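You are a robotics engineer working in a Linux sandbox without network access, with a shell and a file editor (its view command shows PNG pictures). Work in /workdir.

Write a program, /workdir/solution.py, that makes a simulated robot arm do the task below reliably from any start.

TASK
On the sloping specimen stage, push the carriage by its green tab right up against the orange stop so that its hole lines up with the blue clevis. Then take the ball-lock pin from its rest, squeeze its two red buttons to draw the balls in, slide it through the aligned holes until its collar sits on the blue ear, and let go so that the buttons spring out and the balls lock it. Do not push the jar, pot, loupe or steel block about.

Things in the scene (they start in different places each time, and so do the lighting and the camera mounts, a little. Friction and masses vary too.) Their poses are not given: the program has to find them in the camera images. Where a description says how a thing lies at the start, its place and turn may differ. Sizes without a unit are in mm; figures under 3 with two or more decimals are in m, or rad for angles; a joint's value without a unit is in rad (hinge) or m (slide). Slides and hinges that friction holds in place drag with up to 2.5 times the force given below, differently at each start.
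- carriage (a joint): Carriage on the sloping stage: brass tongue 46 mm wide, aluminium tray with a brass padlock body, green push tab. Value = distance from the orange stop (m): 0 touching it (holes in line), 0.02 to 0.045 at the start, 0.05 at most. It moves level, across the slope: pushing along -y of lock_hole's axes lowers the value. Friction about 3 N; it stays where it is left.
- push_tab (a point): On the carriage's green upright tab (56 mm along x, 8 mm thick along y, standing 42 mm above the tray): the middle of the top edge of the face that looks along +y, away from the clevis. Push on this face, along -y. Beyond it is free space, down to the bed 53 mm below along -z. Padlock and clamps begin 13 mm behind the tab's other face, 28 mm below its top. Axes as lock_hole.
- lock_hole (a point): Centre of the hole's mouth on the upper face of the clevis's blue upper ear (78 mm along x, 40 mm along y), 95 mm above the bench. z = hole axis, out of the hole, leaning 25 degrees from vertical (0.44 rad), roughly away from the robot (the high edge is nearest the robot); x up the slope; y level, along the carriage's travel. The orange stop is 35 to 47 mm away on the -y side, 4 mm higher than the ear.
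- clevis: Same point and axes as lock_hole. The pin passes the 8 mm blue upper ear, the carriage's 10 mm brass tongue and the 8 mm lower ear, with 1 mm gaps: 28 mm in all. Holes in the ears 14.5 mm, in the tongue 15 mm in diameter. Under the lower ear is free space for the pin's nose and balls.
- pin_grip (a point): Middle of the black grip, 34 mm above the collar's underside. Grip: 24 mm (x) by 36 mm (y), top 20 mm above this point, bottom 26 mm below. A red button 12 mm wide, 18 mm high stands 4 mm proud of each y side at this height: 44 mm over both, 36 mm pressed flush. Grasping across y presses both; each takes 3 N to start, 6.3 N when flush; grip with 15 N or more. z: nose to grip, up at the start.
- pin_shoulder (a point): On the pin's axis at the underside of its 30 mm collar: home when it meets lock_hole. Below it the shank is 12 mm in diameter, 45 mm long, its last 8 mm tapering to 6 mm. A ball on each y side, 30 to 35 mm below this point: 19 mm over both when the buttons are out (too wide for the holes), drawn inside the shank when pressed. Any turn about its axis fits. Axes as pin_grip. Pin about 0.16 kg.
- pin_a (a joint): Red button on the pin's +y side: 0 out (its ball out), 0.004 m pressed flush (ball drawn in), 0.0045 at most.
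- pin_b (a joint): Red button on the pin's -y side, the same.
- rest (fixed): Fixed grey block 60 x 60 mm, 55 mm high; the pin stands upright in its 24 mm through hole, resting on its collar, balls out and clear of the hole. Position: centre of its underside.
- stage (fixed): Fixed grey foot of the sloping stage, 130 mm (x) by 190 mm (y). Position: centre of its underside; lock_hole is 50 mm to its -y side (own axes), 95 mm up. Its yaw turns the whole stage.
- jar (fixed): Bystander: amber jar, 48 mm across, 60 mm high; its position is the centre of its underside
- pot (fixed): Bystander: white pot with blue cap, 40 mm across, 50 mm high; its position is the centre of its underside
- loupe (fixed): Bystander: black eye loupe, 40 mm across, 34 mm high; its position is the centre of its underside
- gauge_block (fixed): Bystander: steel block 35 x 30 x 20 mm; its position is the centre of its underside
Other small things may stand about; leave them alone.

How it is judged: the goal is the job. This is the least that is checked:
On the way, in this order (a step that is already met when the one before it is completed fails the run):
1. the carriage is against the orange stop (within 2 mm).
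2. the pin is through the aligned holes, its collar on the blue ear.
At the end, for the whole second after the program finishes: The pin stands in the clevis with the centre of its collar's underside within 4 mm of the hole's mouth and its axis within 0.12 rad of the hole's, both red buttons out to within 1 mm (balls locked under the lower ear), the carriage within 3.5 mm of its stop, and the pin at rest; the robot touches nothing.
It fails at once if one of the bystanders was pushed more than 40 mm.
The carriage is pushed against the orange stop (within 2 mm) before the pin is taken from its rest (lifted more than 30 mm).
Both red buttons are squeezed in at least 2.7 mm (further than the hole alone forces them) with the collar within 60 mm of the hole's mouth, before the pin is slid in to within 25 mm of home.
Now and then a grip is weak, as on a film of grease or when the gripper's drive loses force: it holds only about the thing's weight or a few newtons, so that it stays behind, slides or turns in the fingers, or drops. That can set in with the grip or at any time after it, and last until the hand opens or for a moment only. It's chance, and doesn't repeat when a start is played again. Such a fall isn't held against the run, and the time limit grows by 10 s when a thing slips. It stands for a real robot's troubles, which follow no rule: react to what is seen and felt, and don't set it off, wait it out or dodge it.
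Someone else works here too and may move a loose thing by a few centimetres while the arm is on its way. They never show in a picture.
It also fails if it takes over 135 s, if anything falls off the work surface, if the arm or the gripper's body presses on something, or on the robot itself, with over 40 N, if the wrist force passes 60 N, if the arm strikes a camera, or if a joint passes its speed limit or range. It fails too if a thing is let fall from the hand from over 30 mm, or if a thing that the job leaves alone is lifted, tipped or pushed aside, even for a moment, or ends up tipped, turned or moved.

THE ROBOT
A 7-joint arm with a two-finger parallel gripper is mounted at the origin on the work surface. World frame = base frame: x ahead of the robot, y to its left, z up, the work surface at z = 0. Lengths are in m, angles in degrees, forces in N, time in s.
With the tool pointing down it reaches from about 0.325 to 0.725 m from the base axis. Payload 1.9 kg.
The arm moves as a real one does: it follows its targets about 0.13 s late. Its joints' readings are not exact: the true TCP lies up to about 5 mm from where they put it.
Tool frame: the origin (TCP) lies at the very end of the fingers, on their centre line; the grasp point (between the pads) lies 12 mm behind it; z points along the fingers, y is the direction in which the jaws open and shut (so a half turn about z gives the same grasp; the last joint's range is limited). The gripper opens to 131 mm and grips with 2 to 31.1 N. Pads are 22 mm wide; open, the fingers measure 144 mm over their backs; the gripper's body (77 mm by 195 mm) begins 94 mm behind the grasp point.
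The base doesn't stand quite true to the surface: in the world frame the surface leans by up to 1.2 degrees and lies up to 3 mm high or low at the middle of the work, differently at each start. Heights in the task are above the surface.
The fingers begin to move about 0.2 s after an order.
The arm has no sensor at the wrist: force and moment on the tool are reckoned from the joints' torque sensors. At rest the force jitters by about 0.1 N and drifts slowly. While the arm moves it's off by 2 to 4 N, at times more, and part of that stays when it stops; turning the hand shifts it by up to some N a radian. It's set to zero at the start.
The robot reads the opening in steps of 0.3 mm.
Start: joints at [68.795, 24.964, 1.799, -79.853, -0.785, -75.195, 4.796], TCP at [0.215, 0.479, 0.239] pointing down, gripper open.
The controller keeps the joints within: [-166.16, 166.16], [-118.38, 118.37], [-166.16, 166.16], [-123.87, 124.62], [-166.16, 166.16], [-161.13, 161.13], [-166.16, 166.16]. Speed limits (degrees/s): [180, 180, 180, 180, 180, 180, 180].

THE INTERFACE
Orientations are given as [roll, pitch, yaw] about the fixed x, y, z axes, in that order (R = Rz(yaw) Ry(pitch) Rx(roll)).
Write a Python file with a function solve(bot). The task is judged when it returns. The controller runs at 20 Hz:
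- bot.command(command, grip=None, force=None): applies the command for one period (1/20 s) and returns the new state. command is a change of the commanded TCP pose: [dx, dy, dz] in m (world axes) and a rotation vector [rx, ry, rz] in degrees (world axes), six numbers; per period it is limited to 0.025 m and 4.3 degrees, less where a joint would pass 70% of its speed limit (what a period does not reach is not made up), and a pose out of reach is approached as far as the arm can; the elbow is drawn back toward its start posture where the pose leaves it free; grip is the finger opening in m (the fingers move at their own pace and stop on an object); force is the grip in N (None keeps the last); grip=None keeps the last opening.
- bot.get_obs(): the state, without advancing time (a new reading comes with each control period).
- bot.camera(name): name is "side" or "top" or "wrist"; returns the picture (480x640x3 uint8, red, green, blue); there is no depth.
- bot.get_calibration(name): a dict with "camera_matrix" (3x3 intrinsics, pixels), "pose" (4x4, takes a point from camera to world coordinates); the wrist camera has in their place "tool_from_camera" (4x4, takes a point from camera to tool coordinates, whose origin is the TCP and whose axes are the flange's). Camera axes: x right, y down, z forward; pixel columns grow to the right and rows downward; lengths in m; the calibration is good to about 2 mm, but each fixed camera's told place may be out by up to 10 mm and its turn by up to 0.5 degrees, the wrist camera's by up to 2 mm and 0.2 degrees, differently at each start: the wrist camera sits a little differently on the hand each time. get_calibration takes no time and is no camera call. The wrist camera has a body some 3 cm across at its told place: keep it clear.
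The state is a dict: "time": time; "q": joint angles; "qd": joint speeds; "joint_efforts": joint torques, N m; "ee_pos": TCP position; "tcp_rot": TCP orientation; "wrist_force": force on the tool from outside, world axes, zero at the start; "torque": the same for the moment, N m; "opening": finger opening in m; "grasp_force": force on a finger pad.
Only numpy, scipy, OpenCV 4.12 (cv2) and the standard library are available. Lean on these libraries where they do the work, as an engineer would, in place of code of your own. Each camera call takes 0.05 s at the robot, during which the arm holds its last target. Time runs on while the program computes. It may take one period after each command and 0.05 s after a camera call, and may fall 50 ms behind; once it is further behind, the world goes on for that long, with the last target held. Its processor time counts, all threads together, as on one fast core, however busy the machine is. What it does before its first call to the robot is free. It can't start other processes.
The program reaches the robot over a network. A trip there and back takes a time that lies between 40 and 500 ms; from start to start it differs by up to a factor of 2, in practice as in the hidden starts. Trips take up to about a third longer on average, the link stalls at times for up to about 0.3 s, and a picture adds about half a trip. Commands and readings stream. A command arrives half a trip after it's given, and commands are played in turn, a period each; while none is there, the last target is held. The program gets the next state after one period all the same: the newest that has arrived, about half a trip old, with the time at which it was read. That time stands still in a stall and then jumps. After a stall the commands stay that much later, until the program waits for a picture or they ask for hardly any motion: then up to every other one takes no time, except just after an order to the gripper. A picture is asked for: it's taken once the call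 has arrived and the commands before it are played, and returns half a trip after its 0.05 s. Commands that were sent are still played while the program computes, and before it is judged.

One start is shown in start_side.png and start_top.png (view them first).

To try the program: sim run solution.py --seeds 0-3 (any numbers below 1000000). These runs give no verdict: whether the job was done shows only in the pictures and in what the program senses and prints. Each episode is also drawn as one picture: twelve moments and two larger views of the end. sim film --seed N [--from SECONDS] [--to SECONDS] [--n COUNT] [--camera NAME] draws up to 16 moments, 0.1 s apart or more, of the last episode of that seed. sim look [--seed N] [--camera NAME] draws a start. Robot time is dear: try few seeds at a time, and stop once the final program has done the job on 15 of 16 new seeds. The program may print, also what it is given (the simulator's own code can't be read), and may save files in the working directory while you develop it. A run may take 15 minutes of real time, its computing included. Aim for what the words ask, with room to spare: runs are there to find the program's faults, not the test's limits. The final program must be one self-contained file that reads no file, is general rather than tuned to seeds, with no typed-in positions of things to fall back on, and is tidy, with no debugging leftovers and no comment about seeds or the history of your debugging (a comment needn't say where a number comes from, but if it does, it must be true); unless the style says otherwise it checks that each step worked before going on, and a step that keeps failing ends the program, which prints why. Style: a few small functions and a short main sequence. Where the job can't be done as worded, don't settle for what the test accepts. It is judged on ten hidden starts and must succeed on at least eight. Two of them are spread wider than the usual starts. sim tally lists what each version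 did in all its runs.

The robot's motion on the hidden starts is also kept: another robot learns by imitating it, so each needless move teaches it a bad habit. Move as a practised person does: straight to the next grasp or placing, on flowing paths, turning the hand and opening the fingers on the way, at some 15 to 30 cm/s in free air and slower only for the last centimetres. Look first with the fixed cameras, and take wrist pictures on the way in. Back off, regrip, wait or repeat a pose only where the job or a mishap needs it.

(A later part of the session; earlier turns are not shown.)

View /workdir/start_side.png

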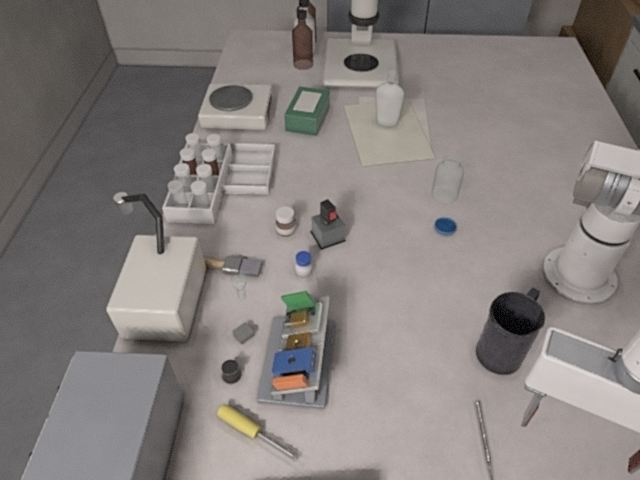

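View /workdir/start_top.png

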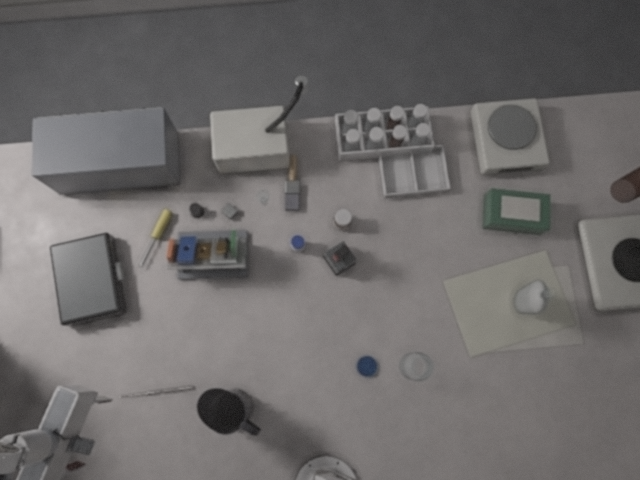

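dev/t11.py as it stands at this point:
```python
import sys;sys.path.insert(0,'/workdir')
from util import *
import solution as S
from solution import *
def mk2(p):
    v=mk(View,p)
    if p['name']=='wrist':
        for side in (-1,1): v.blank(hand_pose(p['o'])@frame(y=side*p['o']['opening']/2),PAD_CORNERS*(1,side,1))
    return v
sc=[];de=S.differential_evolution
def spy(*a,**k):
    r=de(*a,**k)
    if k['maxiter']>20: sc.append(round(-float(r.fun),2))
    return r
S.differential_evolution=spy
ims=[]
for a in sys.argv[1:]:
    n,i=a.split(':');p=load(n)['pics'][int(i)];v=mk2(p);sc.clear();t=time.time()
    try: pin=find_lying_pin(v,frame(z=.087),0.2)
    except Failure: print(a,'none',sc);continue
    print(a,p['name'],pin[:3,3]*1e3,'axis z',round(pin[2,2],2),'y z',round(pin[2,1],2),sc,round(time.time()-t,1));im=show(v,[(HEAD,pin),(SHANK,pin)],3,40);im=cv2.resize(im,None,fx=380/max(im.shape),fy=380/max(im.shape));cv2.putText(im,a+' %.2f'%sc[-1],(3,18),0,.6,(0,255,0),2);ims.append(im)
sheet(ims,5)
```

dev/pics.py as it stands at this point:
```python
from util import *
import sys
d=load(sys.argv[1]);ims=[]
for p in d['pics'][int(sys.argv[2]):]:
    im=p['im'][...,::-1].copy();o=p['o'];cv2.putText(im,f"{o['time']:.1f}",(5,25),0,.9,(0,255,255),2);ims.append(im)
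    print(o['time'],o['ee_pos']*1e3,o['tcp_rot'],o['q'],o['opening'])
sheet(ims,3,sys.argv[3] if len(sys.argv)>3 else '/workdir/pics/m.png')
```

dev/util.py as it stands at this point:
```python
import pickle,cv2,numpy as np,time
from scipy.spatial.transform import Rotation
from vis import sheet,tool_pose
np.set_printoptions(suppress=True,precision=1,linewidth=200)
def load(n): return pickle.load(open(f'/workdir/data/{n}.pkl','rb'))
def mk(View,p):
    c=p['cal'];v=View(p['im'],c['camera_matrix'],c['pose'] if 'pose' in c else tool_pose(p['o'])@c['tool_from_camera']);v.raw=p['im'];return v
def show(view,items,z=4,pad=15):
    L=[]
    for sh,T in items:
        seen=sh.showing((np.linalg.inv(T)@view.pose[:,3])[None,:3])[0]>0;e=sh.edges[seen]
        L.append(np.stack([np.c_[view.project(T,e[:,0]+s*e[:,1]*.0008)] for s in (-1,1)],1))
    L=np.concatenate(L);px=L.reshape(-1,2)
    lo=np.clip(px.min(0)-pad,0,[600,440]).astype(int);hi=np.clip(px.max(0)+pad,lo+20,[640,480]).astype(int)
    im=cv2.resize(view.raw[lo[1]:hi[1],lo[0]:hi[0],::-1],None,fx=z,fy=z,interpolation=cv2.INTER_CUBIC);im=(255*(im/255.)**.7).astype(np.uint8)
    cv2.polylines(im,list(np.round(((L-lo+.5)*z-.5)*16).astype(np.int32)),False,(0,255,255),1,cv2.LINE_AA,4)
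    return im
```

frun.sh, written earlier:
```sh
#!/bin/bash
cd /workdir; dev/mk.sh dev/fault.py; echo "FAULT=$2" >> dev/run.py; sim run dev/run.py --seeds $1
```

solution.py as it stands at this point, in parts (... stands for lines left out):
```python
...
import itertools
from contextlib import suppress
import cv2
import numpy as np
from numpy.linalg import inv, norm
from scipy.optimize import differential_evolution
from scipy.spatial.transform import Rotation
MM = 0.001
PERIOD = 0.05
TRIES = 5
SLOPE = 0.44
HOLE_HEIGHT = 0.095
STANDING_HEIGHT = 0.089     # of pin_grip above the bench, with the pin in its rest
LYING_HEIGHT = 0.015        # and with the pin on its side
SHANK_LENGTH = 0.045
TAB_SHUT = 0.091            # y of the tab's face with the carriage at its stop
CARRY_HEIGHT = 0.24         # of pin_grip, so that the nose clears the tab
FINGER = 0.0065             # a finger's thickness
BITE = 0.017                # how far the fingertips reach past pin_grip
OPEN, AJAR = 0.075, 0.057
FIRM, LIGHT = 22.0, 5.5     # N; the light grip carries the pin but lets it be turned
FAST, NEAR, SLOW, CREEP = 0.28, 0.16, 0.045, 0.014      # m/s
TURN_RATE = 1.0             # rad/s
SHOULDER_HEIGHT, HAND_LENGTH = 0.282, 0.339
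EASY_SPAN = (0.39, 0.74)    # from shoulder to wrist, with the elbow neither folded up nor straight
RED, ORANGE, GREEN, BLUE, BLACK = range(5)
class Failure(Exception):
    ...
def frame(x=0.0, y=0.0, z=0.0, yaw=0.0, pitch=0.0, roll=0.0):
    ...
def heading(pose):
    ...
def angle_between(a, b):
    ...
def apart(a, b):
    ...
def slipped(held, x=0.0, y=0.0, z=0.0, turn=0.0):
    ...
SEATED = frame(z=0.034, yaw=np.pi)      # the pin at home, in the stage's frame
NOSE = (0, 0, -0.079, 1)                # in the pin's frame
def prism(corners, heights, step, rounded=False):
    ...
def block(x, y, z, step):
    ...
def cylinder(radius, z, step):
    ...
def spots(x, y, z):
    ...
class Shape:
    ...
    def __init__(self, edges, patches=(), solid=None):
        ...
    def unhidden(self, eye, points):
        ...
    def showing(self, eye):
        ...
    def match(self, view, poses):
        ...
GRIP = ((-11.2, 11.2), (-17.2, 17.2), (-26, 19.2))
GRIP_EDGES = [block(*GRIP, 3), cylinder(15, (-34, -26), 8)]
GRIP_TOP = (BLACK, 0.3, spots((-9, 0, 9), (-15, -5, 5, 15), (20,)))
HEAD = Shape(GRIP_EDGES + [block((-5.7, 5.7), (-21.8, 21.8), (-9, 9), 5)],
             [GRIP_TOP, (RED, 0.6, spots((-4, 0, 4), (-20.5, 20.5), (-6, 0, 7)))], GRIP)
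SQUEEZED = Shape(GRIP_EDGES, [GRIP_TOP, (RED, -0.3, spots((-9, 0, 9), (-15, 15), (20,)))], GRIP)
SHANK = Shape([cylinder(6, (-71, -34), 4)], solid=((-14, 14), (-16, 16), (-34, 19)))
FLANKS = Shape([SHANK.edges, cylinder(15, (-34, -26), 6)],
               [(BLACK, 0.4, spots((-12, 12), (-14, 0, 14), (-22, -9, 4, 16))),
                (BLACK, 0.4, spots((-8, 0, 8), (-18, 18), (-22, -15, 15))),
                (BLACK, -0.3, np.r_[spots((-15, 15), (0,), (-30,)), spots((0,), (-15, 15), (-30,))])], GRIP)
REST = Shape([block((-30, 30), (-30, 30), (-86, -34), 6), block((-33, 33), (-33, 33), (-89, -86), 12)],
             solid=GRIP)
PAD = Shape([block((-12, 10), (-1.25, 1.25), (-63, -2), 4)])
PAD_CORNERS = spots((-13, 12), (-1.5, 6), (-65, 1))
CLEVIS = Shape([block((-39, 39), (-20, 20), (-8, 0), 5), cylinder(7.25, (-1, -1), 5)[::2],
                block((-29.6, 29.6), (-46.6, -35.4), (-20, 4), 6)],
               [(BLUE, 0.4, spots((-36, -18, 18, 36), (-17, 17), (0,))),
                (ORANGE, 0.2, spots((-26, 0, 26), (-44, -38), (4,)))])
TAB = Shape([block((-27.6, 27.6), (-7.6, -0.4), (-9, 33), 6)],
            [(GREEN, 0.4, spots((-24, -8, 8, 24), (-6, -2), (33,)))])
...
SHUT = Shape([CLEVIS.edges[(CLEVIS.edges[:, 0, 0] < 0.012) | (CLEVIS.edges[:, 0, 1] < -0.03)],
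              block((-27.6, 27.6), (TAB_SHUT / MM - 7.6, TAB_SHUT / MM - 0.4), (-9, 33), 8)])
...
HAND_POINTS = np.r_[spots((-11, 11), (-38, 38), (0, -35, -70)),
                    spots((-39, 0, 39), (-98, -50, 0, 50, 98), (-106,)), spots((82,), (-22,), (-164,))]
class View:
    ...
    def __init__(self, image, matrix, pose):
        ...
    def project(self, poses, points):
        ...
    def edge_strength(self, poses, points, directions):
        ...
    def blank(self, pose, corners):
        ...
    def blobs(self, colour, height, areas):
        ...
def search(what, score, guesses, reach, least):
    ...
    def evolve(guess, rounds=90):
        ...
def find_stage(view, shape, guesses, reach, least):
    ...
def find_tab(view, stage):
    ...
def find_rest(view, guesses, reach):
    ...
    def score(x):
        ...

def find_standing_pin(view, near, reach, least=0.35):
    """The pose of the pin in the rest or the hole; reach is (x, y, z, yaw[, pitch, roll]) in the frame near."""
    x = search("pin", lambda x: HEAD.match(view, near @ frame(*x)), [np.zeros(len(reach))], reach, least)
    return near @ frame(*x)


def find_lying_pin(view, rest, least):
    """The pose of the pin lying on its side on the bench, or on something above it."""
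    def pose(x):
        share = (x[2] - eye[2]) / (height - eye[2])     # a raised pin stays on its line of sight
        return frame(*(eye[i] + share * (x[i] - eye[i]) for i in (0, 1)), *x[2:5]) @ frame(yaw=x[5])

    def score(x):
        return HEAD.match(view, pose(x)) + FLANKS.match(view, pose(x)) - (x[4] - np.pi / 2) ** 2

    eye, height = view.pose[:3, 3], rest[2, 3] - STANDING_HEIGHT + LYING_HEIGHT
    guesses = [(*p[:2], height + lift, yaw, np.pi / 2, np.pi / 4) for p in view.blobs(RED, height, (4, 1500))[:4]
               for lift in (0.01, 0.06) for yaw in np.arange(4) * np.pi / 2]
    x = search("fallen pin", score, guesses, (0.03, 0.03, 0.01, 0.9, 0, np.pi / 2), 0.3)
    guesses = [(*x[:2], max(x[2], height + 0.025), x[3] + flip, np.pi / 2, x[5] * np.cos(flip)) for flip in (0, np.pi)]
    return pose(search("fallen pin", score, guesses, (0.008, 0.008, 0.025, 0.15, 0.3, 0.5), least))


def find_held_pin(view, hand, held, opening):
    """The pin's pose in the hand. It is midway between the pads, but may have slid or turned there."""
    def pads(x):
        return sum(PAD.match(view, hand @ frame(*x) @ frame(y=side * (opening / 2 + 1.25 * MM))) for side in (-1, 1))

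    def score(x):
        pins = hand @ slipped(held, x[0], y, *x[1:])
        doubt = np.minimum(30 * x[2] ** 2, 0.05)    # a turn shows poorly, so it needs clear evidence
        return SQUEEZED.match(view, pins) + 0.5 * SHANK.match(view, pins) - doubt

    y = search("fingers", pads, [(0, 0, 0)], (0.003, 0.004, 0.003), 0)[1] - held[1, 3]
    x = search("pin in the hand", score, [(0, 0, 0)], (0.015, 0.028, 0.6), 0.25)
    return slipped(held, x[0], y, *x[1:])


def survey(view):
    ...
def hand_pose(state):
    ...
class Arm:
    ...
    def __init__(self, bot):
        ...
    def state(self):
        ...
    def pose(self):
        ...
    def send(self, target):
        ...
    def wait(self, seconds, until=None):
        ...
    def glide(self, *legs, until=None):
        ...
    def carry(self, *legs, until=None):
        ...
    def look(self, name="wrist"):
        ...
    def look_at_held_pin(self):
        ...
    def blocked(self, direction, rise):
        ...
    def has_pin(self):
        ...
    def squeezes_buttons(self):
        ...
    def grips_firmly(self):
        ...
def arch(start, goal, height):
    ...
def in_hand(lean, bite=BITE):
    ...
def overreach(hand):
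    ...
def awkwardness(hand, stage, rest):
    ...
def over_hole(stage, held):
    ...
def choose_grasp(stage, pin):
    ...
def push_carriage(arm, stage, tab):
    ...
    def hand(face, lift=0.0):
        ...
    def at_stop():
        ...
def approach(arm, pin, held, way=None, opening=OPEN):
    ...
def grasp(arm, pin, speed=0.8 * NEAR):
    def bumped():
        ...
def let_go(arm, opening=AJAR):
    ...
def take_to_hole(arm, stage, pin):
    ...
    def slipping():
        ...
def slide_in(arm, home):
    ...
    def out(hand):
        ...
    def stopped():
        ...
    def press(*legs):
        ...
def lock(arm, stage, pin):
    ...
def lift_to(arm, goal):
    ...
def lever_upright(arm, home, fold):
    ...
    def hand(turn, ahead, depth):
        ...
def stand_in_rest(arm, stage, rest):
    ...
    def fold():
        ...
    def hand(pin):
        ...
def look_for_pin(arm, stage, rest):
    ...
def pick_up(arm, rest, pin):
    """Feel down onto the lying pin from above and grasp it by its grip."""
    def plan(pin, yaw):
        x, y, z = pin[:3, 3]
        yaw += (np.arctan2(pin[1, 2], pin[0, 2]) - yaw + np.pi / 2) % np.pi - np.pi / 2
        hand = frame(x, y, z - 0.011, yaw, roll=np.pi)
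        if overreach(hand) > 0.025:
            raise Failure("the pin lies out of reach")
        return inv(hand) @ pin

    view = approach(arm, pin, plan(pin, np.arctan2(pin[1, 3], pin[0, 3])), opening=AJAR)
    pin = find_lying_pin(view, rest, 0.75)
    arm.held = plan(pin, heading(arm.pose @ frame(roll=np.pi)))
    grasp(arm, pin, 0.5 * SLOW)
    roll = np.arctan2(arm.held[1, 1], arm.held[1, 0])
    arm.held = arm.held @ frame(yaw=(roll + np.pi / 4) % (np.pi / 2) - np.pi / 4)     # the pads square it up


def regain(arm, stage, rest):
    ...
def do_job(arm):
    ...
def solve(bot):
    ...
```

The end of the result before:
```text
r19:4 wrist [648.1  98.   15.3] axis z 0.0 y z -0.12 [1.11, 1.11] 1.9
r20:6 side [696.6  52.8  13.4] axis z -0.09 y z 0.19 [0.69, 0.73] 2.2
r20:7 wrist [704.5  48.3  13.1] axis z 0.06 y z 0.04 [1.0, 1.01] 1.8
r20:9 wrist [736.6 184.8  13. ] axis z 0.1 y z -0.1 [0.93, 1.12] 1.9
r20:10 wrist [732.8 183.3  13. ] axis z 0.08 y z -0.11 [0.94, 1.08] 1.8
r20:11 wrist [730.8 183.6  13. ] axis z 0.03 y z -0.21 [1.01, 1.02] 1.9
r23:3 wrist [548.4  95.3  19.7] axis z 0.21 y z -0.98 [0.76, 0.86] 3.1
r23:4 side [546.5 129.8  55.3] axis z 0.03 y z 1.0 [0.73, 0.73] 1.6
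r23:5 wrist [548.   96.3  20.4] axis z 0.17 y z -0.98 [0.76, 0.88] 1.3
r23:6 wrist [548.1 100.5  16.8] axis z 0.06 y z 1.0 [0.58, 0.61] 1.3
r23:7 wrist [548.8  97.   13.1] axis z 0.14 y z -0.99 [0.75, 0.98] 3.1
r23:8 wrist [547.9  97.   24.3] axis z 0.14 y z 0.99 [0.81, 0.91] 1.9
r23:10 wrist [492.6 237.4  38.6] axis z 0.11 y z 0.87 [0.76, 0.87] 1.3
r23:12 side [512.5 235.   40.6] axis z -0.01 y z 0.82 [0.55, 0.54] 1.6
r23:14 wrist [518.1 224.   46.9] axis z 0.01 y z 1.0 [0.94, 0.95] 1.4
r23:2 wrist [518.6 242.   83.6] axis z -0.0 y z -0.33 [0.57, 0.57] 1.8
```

```bash
cd /workdir/dev && cat > t12.py <<'E'
exec(open('t11.py').read().split('ims=[]')[0])
for a,x0 in (('r23:10',(492.6,237.4,38.6)),('r23:14',(518.1,224,46.9)),('r23:4',(546.5,129.8,55.3)),('r23:7',(548.8,97,13.1))):
    n,i=a.split(':');v=mk2(load(n)['pics'][int(i)]);eye=v.pose[:3,3];x0=np.array(x0)*1e-3
    for z in (.015,.03,.045,.06,.075,.09):
        p=eye+(x0-eye)*(z-eye[2])/(x0[2]-eye[2])
        pose=lambda x: frame(*x[:5])@frame(yaw=x[5])
        f=lambda x:HEAD.match(v,pose(x))+FLANKS.match(v,pose(x))-(x[4]-np.pi/2)**2
        y0=np.radians(-100)
        x=search('',f,[(*p,y0,np.pi/2,np.pi/2)],(.01,.01,0,.3,.25,.3),-1)
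        print(a,z,sc[-1],x[:3]*1e3,np.degrees(x[3:]))
E
python3 t12.py
```

```text
r23:10 0.015 0.88 [491.7 237.3  15. ] [-100.2   82.7   75.4]
r23:10 0.03 0.83 [494.3 236.5  30. ] [-96.4  82.8  74.3]
r23:10 0.045 0.81 [496.2 236.6  45. ] [-91.8  84.   83.3]
r23:10 0.06 0.82 [501.5 233.5  60. ] [-90.1  82.5  73.8]
r23:10 0.075 0.79 [506. 235.  75.] [-90.4  83.2  73.9]
r23:10 0.09 0.73 [507.1 236.2  90. ] [-97.9  81.1  76.1]
r23:14 0.015 0.77 [524.6 210.4  15. ] [-94.7  80.8  84.8]
r23:14 0.03 0.76 [519.1 218.7  30. ] [-94.   83.2  97.3]
r23:14 0.045 0.8 [518.6 223.5  45. ] [-95.2  81.8  92.7]
r23:14 0.06 0.8 [514.6 228.2  60. ] [-93.7  81.3  98.9]
r23:14 0.075 0.86 [510.6 232.6  75. ] [-95.5  80.7  92.1]
r23:14 0.09 0.6 [505.  237.6  90. ] [-95.5  79.9  84. ]
r23:4 0.015 0.72 [548.3 101.4  15. ] [-96.3  90.4  93.5]
r23:4 0.03 0.72 [547.6 112.9  30. ] [-96.2  91.4  93.6]
r23:4 0.045 0.72 [546.9 121.5  45. ] [-96.2  87.6  94.1]
r23:4 0.06 0.73 [546.3 133.2  60. ] [-95.9  88.3  94.2]
r23:4 0.075 0.73 [545.6 144.6  75. ] [-96.1  89.3  94.2]
r23:4 0.09 0.72 [545.2 156.6  90. ] [-96.   90.7  94.8]
r23:7 0.015 0.97 [548.6  96.8  15. ] [-99.7  81.6  89.6]
r23:7 0.03 0.79 [547.5  99.   30. ] [-99.7  81.4  92.7]
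r23:7 0.045 0.65 [543.2 102.8  45. ] [-99.9  80.6  83.3]
r23:7 0.06 0.53 [540.1 107.3  60. ] [-99.6  81.9  77. ]
r23:7 0.075 0.47 [539.1 109.2  75. ] [-99.7  81.7  81.6]
r23:7 0.09 0.4 [539.9 111.5  90. ] [-102.8   81.9   82.4]
```

```bash
cd /workdir && python3 - <<'E'
s=open('/workdir/solution.py').read()
a=s.index('def find_lying_pin');b=s.index('def find_held_pin')
s=s[:a]+'''def find_lying_pin(view, rest, least):
    """The pose of the pin lying on its side on the bench, or on something low."""
    def pose(x):
        share = (x[2] - eye[2]) / (height - eye[2])     # a raised pin stays on its line of sight
        return frame(*(eye[i] + share * (x[i] - eye[i]) for i in (0, 1)), *x[2:5]) @ frame(yaw=x[5])

    def score(x):
        doubt = (x[2] - height) + (x[4] - np.pi / 2) ** 2
        return HEAD.match(view, pose(x)) + FLANKS.match(view, pose(x)) - doubt

    eye, height = view.pose[:3, 3], rest[2, 3] - STANDING_HEIGHT + LYING_HEIGHT
    guesses = [(*p, yaw, np.pi / 2, np.pi / 4)
               for p in view.blobs(RED, height, (4, 1500))[:4] for yaw in np.arange(4) * np.pi / 2]
    x = search("fallen pin", score, guesses, (0.03, 0.03, 0, 0.9, 0, np.pi / 2), 0.3)
    guesses = [(*x[:2], height + 0.03, x[3] + flip, np.pi / 2, x[5] * np.cos(flip)) for flip in (0, np.pi)]
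    return pose(search("fallen pin", score, guesses, (0.008, 0.008, 0.03, 0.15, 0.3, 0.5), least))


'''+s[b:]
s=s.replace("grasp(arm, pin, 0.5 * SLOW)","grasp(arm, pin, CREEP)")
open('/workdir/solution.py','w').write(s)
E
cd dev; python3 t11.py r19:4 r20:6 r20:7 r20:9 r20:10 r20:11 r23:3 r23:4 r23:5 r23:7 r23:8; cd ..; dev/frun.sh 12 "('drop',14)"
```

```text
r19:4 wrist [648.1  97.9  15.3] axis z -0.0 y z -0.12 [1.1, 1.11] 1.1
r20:6 side [696.7  52.9  13.4] axis z -0.09 y z 0.19 [0.7, 0.73] 1.2
r20:7 wrist [704.5  48.4  13. ] axis z 0.05 y z 0.04 [1.0, 1.01] 1.1
r20:9 wrist [736.6 184.9  13. ] axis z 0.1 y z -0.11 [1.07, 1.12] 1.1
r20:10 wrist [732.8 183.3  13. ] axis z 0.08 y z -0.11 [1.02, 1.08] 1.2
r20:11 wrist [730.8 183.7  13. ] axis z 0.03 y z -0.21 [1.01, 1.02] 1.2
r23:3 wrist [548.3  94.9  18.5] axis z 0.21 y z 0.98 [0.72, 0.85] 1.6
r23:4 side [548.3 100.5  13.7] axis z -0.01 y z 1.0 [0.72, 0.72] 1.0
r23:5 wrist [548.1  96.3  20.5] axis z 0.17 y z -0.98 [0.76, 0.87] 1.0
r23:7 wrist [548.9  97.   13.1] axis z 0.14 y z 0.99 [0.81, 0.97] 1.6
r23:8 wrist [547.9  97.   24. ] axis z 0.14 y z 0.99 [0.79, 0.9] 1.1
seed 12: ran (77.89 s, 7.08 s of it while the program computed)
  peaks (forces smoothed over 0.04 s; joint_speed as a share of its limit): {'wrist_N': 28.69, 'joint_speed': 0.37}
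  printed:
    log r24
    Try 1: the grip gave way.
    Try 2: the pin has dropped.
    Try 3: the pin does not go in.
    Try 4: the pin does not go in.
    Try 5: cannot see the pin.
    Stopped: the pin is not locked after 5 tries.
seed 12 drawn, picture: /workdir/pics/film_30_12.png
1 run
```

```bash
cd /workdir/dev && python3 pics.py r24 3; python3 - <<'E'
from util import *
d=load('r24')
for i,(c,g,o) in enumerate(d['log']):
    if 20<o['time']<78 and i%8==0: print(round(o['time'],2),o['ee_pos']*1e3,o['tcp_rot'],o['wrist_force'],round(o['opening']*1e3,1),round(o['grasp_force'],1))
E
```

View /workdir/pics/m.png

```text
17.1333 [520.7 212.3 220.2] [180.   -0.   22.2] [ 18.9  28.7  11.4 -76.6  -5.7 -75.2   8.2] 0.075076
21.725 [547.6  96.5  97.5] [180.    0.   79.7] [  6.8  34.7  10.9 -88.3  -7.3 -57.8 -60. ] 0.056992
40.6667 [512.4 236.  163.6] [-180.    43.    78.4] [  42.1   62.3    0.5  -42.1  -25.8 -110.6  -37.5] 0.023837999999999998
47.6667 [513.1 257.9 220.3] [180.   -0.   26.7] [ 33.4  33.9  -5.1 -69.4   2.9 -76.8   1.8] 0.075076
51.275 [474.1 216.4 134.9] [-180.    -0.1   17.8] [ 33.2  31.9  -6.7 -88.1   4.1 -60.2   7.6] 0.056992
72.5333 [506.8 246.6  75.5] [180.   43.  -26.5] [   4.4   63.4   25.9  -46.4    8.5 -102.8   49.2] 0.037538
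76.225 [512.8 244.  165.8] [-180.    -1.2  -26.6] [ 24.8  31.9   8.  -80.9  -5.6 -66.9  60.3] 0.075076
20.24 [533.4 156.3 210.8] [-180.     0.1   45.4] [-1.8  1.8  1.3] 75.1 0.0
20.67 [536.1 145.1 202.7] [-179.9    0.1   67.9] [-3.3  0.5 -0.1] 75.1 0.0
21.05 [542.9 120.5 153.6] [179.9  -0.   79.3] [-3.1 -0.6  1.1] 59.2 0.0
23.4 [547.7  96.4  97.2] [-180.     0.    79.7] [-2.5  0.4  0.8] 57.0 0.0
23.77 [547.7  96.5  96.3] [-180.     0.    79.7] [ 0.4  1.5 -0.9] 57.0 0.0
24.19 [547.9  96.9  90.3] [180.    0.   79.9] [-2.5  1.2  0.8] 57.0 0.0
24.61 [547.6  97.2  83.2] [-180.     0.    80.1] [-1.7  0.4  1.9] 57.0 0.0
25.0 [547.5  97.5  76.6] [-180.     0.    80.2] [-1.6  0.3  0.6] 57.0 0.0
25.38 [547.3  97.8  70.4] [-180.     0.    80.4] [-3.6  0.6 -0.7] 57.0 0.0
25.8 [547.3  98.1  63.7] [-180.     0.    80.6] [-2.4  1.4  1.2] 57.0 0.0
26.19 [547.2  98.4  57.2] [-180.     0.    80.7] [-0.8 -1.2  1.5] 57.0 0.0
26.59 [547.2  98.5  51.4] [-180.     0.    80.8] [-2.4  0.   2.4] 57.0 0.0
26.98 [547.2  98.5  46. ] [-180.     0.    80.8] [-2.2  0.6 -0.5] 57.0 0.0
27.39 [547.2  98.5  40.2] [-180.     0.    80.8] [-1.2  1.1  0.2] 57.0 0.0
27.76 [547.2  98.5  35. ] [-180.     0.    80.8] [-3.1  0.8  1.1] 57.0 0.0
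28.19 [547.2  98.5  29. ] [-180.     0.    80.8] [-2.7  0.4  2.7] 57.0 0.0
28.55 [547.2  98.5  23.9] [-180.     0.    80.8] [-1.4  1.2  1.8] 57.0 0.0
28.99 [547.2  98.5  17.8] [-180.     0.    80.8] [-1.1  0.3  1. ] 57.0 0.0
29.38 [547.2  98.5  12.4] [-180.     0.    80.8] [-3.4  1.7  1.5] 57.0 0.0
29.81 [547.1  98.4  10.9] [-180.     0.    80.8] [-2.5  0.5  0.2] 24.1 21.7
30.19 [547.1  98.4  10.9] [-180.     0.    80.8] [-2.5  0.6  0.5] 24.1 21.7
30.57 [545.6  98.3  18.5] [-179.7    0.1   80.8] [-1.9 -1.2 -3.3] 24.1 21.7
30.98 [546.8  98.7  81.7] [180.    0.1  80.7] [-2.3  0.2 -3.5] 24.1 21.7
31.4 [540.7 126.5 182.8] [179.9   0.1  80.6] [-2.1  0.4 -1.3] 24.1 21.7
31.79 [532.8 157.7 230.2] [-179.8   11.8   80.3] [-1.7 -1.7 -1.7] 24.1 21.7
32.13 [526.8 178.7 230.8] [-179.6   30.1   79.5] [-0.8 -0.8 -1.7] 24.1 21.7
32.58 [517.8 213.1 199.1] [-179.8   42.7   78.6] [-1.   0.5  0.6] 24.1 21.7
33.0 [512.5 235.4 164.7] [-179.9   43.    78.5] [-2.  -2.4  0.8] 24.1 21.7
33.4 [511.8 232.9 159.6] [-180.    43.    78.5] [-1.6  0.7 -0.4] 24.1 21.7
33.78 [507.7 213.5 141.8] [180.   43.   78.5] [ 0.3 -0.2  0.1] 24.1 21.7
34.19 [504.1 194.8 122.6] [180.   43.   78.4] [-2.   0.5 -0.2] 24.1 21.7
34.59 [504.  193.2 112.9] [180.   42.9  78.4] [-2.2  0.6 -0.9] 24.1 21.7
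34.99 [503.6 193.6 104.5] [-179.9   43.    78.5] [-2.5 -0.3  0.6] 23.8 22.0
35.37 [503.6 193.5 103.2] [-180.    43.    78.4] [-2.3 -0.8 -1.3] 24.1 5.5
35.8 [505.  200.5 105. ] [-179.9   43.1   78.4] [-1.5 -2.4 -0. ] 23.8 5.5
36.19 [507.2 210.4 109.6] [-180.    43.1   78.4] [-4.1 -2.3  0.9] 24.1 5.5
36.57 [509.3 219.6 113.2] [180.   43.1  78.4] [-2.8 -3.8  2.8] 24.1 5.5
37.01 [511.5 229.5 115.1] [179.9  43.1  78.3] [-4.5 -3.2  5.9] 24.1 5.5
37.41 [513.7 240.6 115.5] [179.8  43.   78.3] [-4.8 -3.3  7.2] 24.1 5.5
37.81 [515.2 248.1 114.7] [179.8  42.9  78.3] [-3.5 -2.8  7. ] 24.1 5.5
38.17 [515.3 247.2 113.6] [179.6  43.   78.3] [-4.2 -0.7 12.7] 24.1 5.5
38.6 [513.9 242.7 104.5] [179.8  43.   78.4] [-2.7 -1.7  5.1] 23.8 5.5
38.99 [513.  239.5 130.9] [-180.    42.8   78.5] [-0.9 -0.3  0.1] 23.8 5.5
39.39 [512.5 236.3 155.3] [180.   42.9  78.4] [-1.7  0.  -2. ] 23.8 5.5
39.8 [512.5 235.8 156.5] [-180.    43.    78.4] [-2.2  1.3 -1.9] 23.8 5.5
41.03 [512.4 236.  163.7] [-180.    43.    78.4] [-3.1 -0.2 -2.7] 23.8 5.5
41.44 [512.9 236.7 164. ] [179.9  42.9  78.3] [-2.   1.  -2.7] 23.8 5.5
41.83 [513.6 254.  144. ] [-179.9   42.7   78.6] [-2.9 -2.3  0.7] 23.8 5.5
42.23 [514.4 257.1 131.7] [179.9  42.5  78.4] [-3.5  0.4  0. ] 23.8 5.5
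42.62 [514.2 257.1 125.7] [180.   42.6  78.5] [-3.  -0.   0.3] 23.8 5.5
43.04 [514.1 257.3 117.6] [180.   42.5  78.5] [-2.9  0.  -0.1] 23.8 5.5
43.43 [514.2 253.4 113. ] [179.4  43.4  77.9] [-4.9  1.7 21. ] 24.1 10.7
43.83 [513.  257.7  86.1] [-179.8   42.6   78.7] [-3.3 -1.  -1.3] 25.5 5.5
44.24 [514.2 256.8 100.9] [180.   42.6  78.4] [-2.8 -0.8 -1.1] 0.5 0.0
44.62 [514.2 257.  130.7] [180.   42.6  78.4] [-0.9  0.7 -0.7] 0.5 0.0
45.04 [514.2 257.1 156.5] [180.   42.6  78.4] [-1.5  1.1 -0.4] 0.5 0.0
45.44 [514.1 257.1 158. ] [-180.    42.6   78.5] [-2.6 -0.6  0.6] 0.5 0.0
45.83 [513.7 257.4 166.5] [180.   42.5  78.3] [-1.   0.2 -0.9] 1.4 0.0
46.24 [514.3 257.5 195.4] [176.   33.8  65.7] [-0.7  0.6 -0. ] 73.4 0.0
46.62 [514.4 257.1 207.5] [174.6  19.7  49.1] [-2.1  1.4 -0.2] 75.1 0.0
49.6 [513.1 257.9 220. ] [180.    0.   26.7] [-2.3  1.3  1.9] 75.1 0.0
50.01 [513.1 257.9 220. ] [180.    0.   26.7] [-2.5  1.2  1.7] 75.1 0.0
50.41 [501.5 244.8 213.5] [180.   -0.1  24.2] [-2.8  3.   2.1] 75.1 0.0
52.6 [473.8 216.2 134.4] [-180.     0.    17.8] [-1.7  1.6  0.7] 57.0 0.0
53.01 [473.7 216.2 133.6] [180.    0.1  17.8] [-1.7  0.4  2. ] 57.0 0.0
53.41 [473.8 216.3 130.3] [-180.    -0.    17.8] [-1.6  1.   1.2] 57.0 0.0
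53.82 [473.4 216.3 123.4] [180.    0.   17.7] [0.7 0.4 2.2] 57.0 0.0
54.21 [473.1 216.3 116.7] [180.    0.   17.6] [-2.3  2.8  1.2] 57.0 0.0
54.62 [472.8 216.3 109.7] [180.    0.   17.5] [-2.2  1.3  0.8] 57.0 0.0
55.0 [472.6 216.4 103.4] [180.    0.   17.4] [-1.3  0.6 -0.2] 57.0 0.0
55.41 [472.3 216.4  96.6] [180.    0.1  17.3] [-0.9  0.5  0.4] 57.0 0.0
55.78 [472.  216.4  90.3] [180.    0.1  17.2] [-1.4  1.3  0.5] 57.0 0.0
56.21 [471.9 216.5  83.9] [180.    0.1  17.2] [-1.   1.6  1.7] 57.0 0.0
56.6 [471.9 216.5  78.5] [180.    0.1  17.2] [-2.5  3.2  2.7] 57.0 0.0
56.99 [471.9 216.5  73. ] [180.    0.1  17.2] [-2.   1.7  0.8] 57.0 0.0
57.41 [471.9 216.5  67.2] [180.    0.1  17.2] [-1.2  1.3  2.5] 57.0 0.0
57.81 [471.9 216.5  61.6] [180.    0.1  17.2] [-2.2  0.1  1.5] 57.0 0.0
58.23 [471.9 216.5  55.8] [180.    0.1  17.2] [-2.5  1.6  1.3] 57.0 0.0
58.62 [471.9 216.5  50.3] [180.    0.1  17.2] [-2.   0.5 -0.4] 57.0 0.0
58.98 [471.9 216.5  45.2] [180.    0.1  17.2] [-3.2  1.5  1.4] 57.0 0.0
59.42 [471.8 216.4  42.6] [180.    0.1  17.2] [-2.4  0.6  2.5] 36.4 21.9
59.82 [471.8 216.4  42.6] [180.    0.1  17.2] [-2.6  0.   3.4] 36.4 21.9
60.19 [470.4 215.9  50.9] [180.    0.3  17.2] [-1.5  0.5 -2.1] 36.4 21.9
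60.6 [472.5 216.9 114.7] [180.    0.1  17.2] [-1.5  1.5 -2.7] 36.4 21.9
61.02 [486.3 226.4 209.7] [-179.3    1.5   15.4] [-1.3  2.3 -0.4] 36.4 21.9
61.42 [489.5 230.3 225.5] [-176.    15.6    2.2] [-3.2  1.9 -2. ] 36.4 21.9
61.78 [490.4 233.1 227.6] [-176.2   30.7  -12.5] [-2.4 -0.1 -1.6] 36.4 21.9
62.2 [496.1 236.7 210. ] [-180.    42.3  -26.1] [-3.7  0.9 -0. ] 36.4 21.9
62.62 [505.9 246.3 165.5] [179.9  43.1 -26.6] [-1.6  2.7  0.3] 36.4 21.9
63.02 [504.6 247.7 160.7] [180.   43.  -26.6] [-1.9  1.9 -1.1] 36.4 21.9
63.4 [489.2 255.1 144.9] [180.   43.  -26.6] [-0.1  1.3 -0.2] 36.4 21.9
63.77 [469.8 264.9 124.8] [-180.    43.   -26.6] [-1.   2.   0.8] 36.4 21.9
64.21 [460.6 270.4 110.2] [-179.9   42.9  -26.4] [ 0.4  2.3 -0.2] 36.4 21.9
64.56 [460.3 269.9 101.4] [180.   43.  -26.5] [-1.1  3.2  0.9] 36.4 21.9
64.99 [460.3 269.8  95.3] [-180.    43.   -26.5] [-2.8  1.9  0.7] 38.4 5.1
65.42 [463.  268.4  95.1] [180.   43.  -26.5] [-1.5 -0.1 -0.1] 37.5 5.5
65.76 [470.1 264.9  98.9] [180.   43.  -26.6] [-2.   2.  -0.5] 37.5 5.5
66.21 [479.2 260.4 105.3] [180.   43.  -26.5] [-1.8  3.3 -1.4] 37.5 5.5
66.62 [488.4 255.8 109.7] [180.   43.  -26.5] [-1.   2.8 -1.4] 37.5 5.5
67.02 [497.5 251.2 112.4] [180.   43.  -26.5] [-3.1  2.5 -1.5] 37.5 5.5
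67.42 [507.1 246.5 113.6] [180.   43.  -26.5] [-2.9  4.6  0.2] 37.5 5.5
67.8 [515.7 242.1 113.4] [180.   43.  -26.6] [-1.1  3.8 -1.5] 37.5 5.5
68.15 [517.5 241.3 113.5] [180.   43.  -26.5] [-1.   1.9 -1.2] 37.5 5.5
68.58 [512.7 243.5 101.8] [179.9  43.1 -26.6] [-0.7  2.1  0.3] 37.5 5.5
69.02 [507.5 246.4  88.4] [-180.    43.   -26.5] [-0.6  0.2  1.2] 37.5 5.5
69.42 [506.9 246.6  82.3] [180.   43.  -26.5] [ 0.   2.1 -0.7] 37.5 5.5
69.82 [506.7 246.8  80.5] [180.   43.  -26.5] [-1.2  2.1 -0.7] 37.5 5.5
70.22 [506.8 246.6  80.5] [180.   43.  -26.5] [-2.5  2.8 -0.7] 37.5 5.5
70.6 [506.8 246.6  80.4] [180.   43.  -26.5] [-2.7  2.6 -1.4] 37.5 5.5
70.99 [506.7 246.6  78. ] [180.   43.1 -26.6] [-0.   1.4 -0.8] 37.5 5.5
71.41 [506.8 246.6  75.6] [180.   43.  -26.5] [-0.8  2.   0.6] 37.5 5.5
71.82 [506.8 246.6  75.5] [180.   43.  -26.5] [-1.8  2.6 -0.1] 37.5 5.5
73.01 [506.8 246.6  75.5] [180.   43.  -26.5] [-1.9  2.5 -0.1] 37.5 5.5
73.37 [506.8 246.6  75.5] [180.   43.  -26.5] [-1.8  2.6 -0.8] 37.5 5.5
73.78 [518.9 240.8  90.8] [180.   43.1 -26.5] [-1.4  2.7  0.9] 57.0 0.0
74.2 [548.6 225.5 124.8] [-179.9   43.1  -26.6] [-2.3  1.1 -0.1] 57.0 0.0
74.6 [545.3 227.4 143.9] [179.8  43.1 -26.6] [-1.   2.6 -1.6] 57.0 0.0
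74.99 [534.4 234.  200.1] [-179.9   33.5  -26.5] [-1.2  1.  -0.7] 57.0 0.0
75.41 [528.3 237.5 203.3] [-179.9   10.2  -26.6] [0.4 2.3 0. ] 57.0 0.0
```

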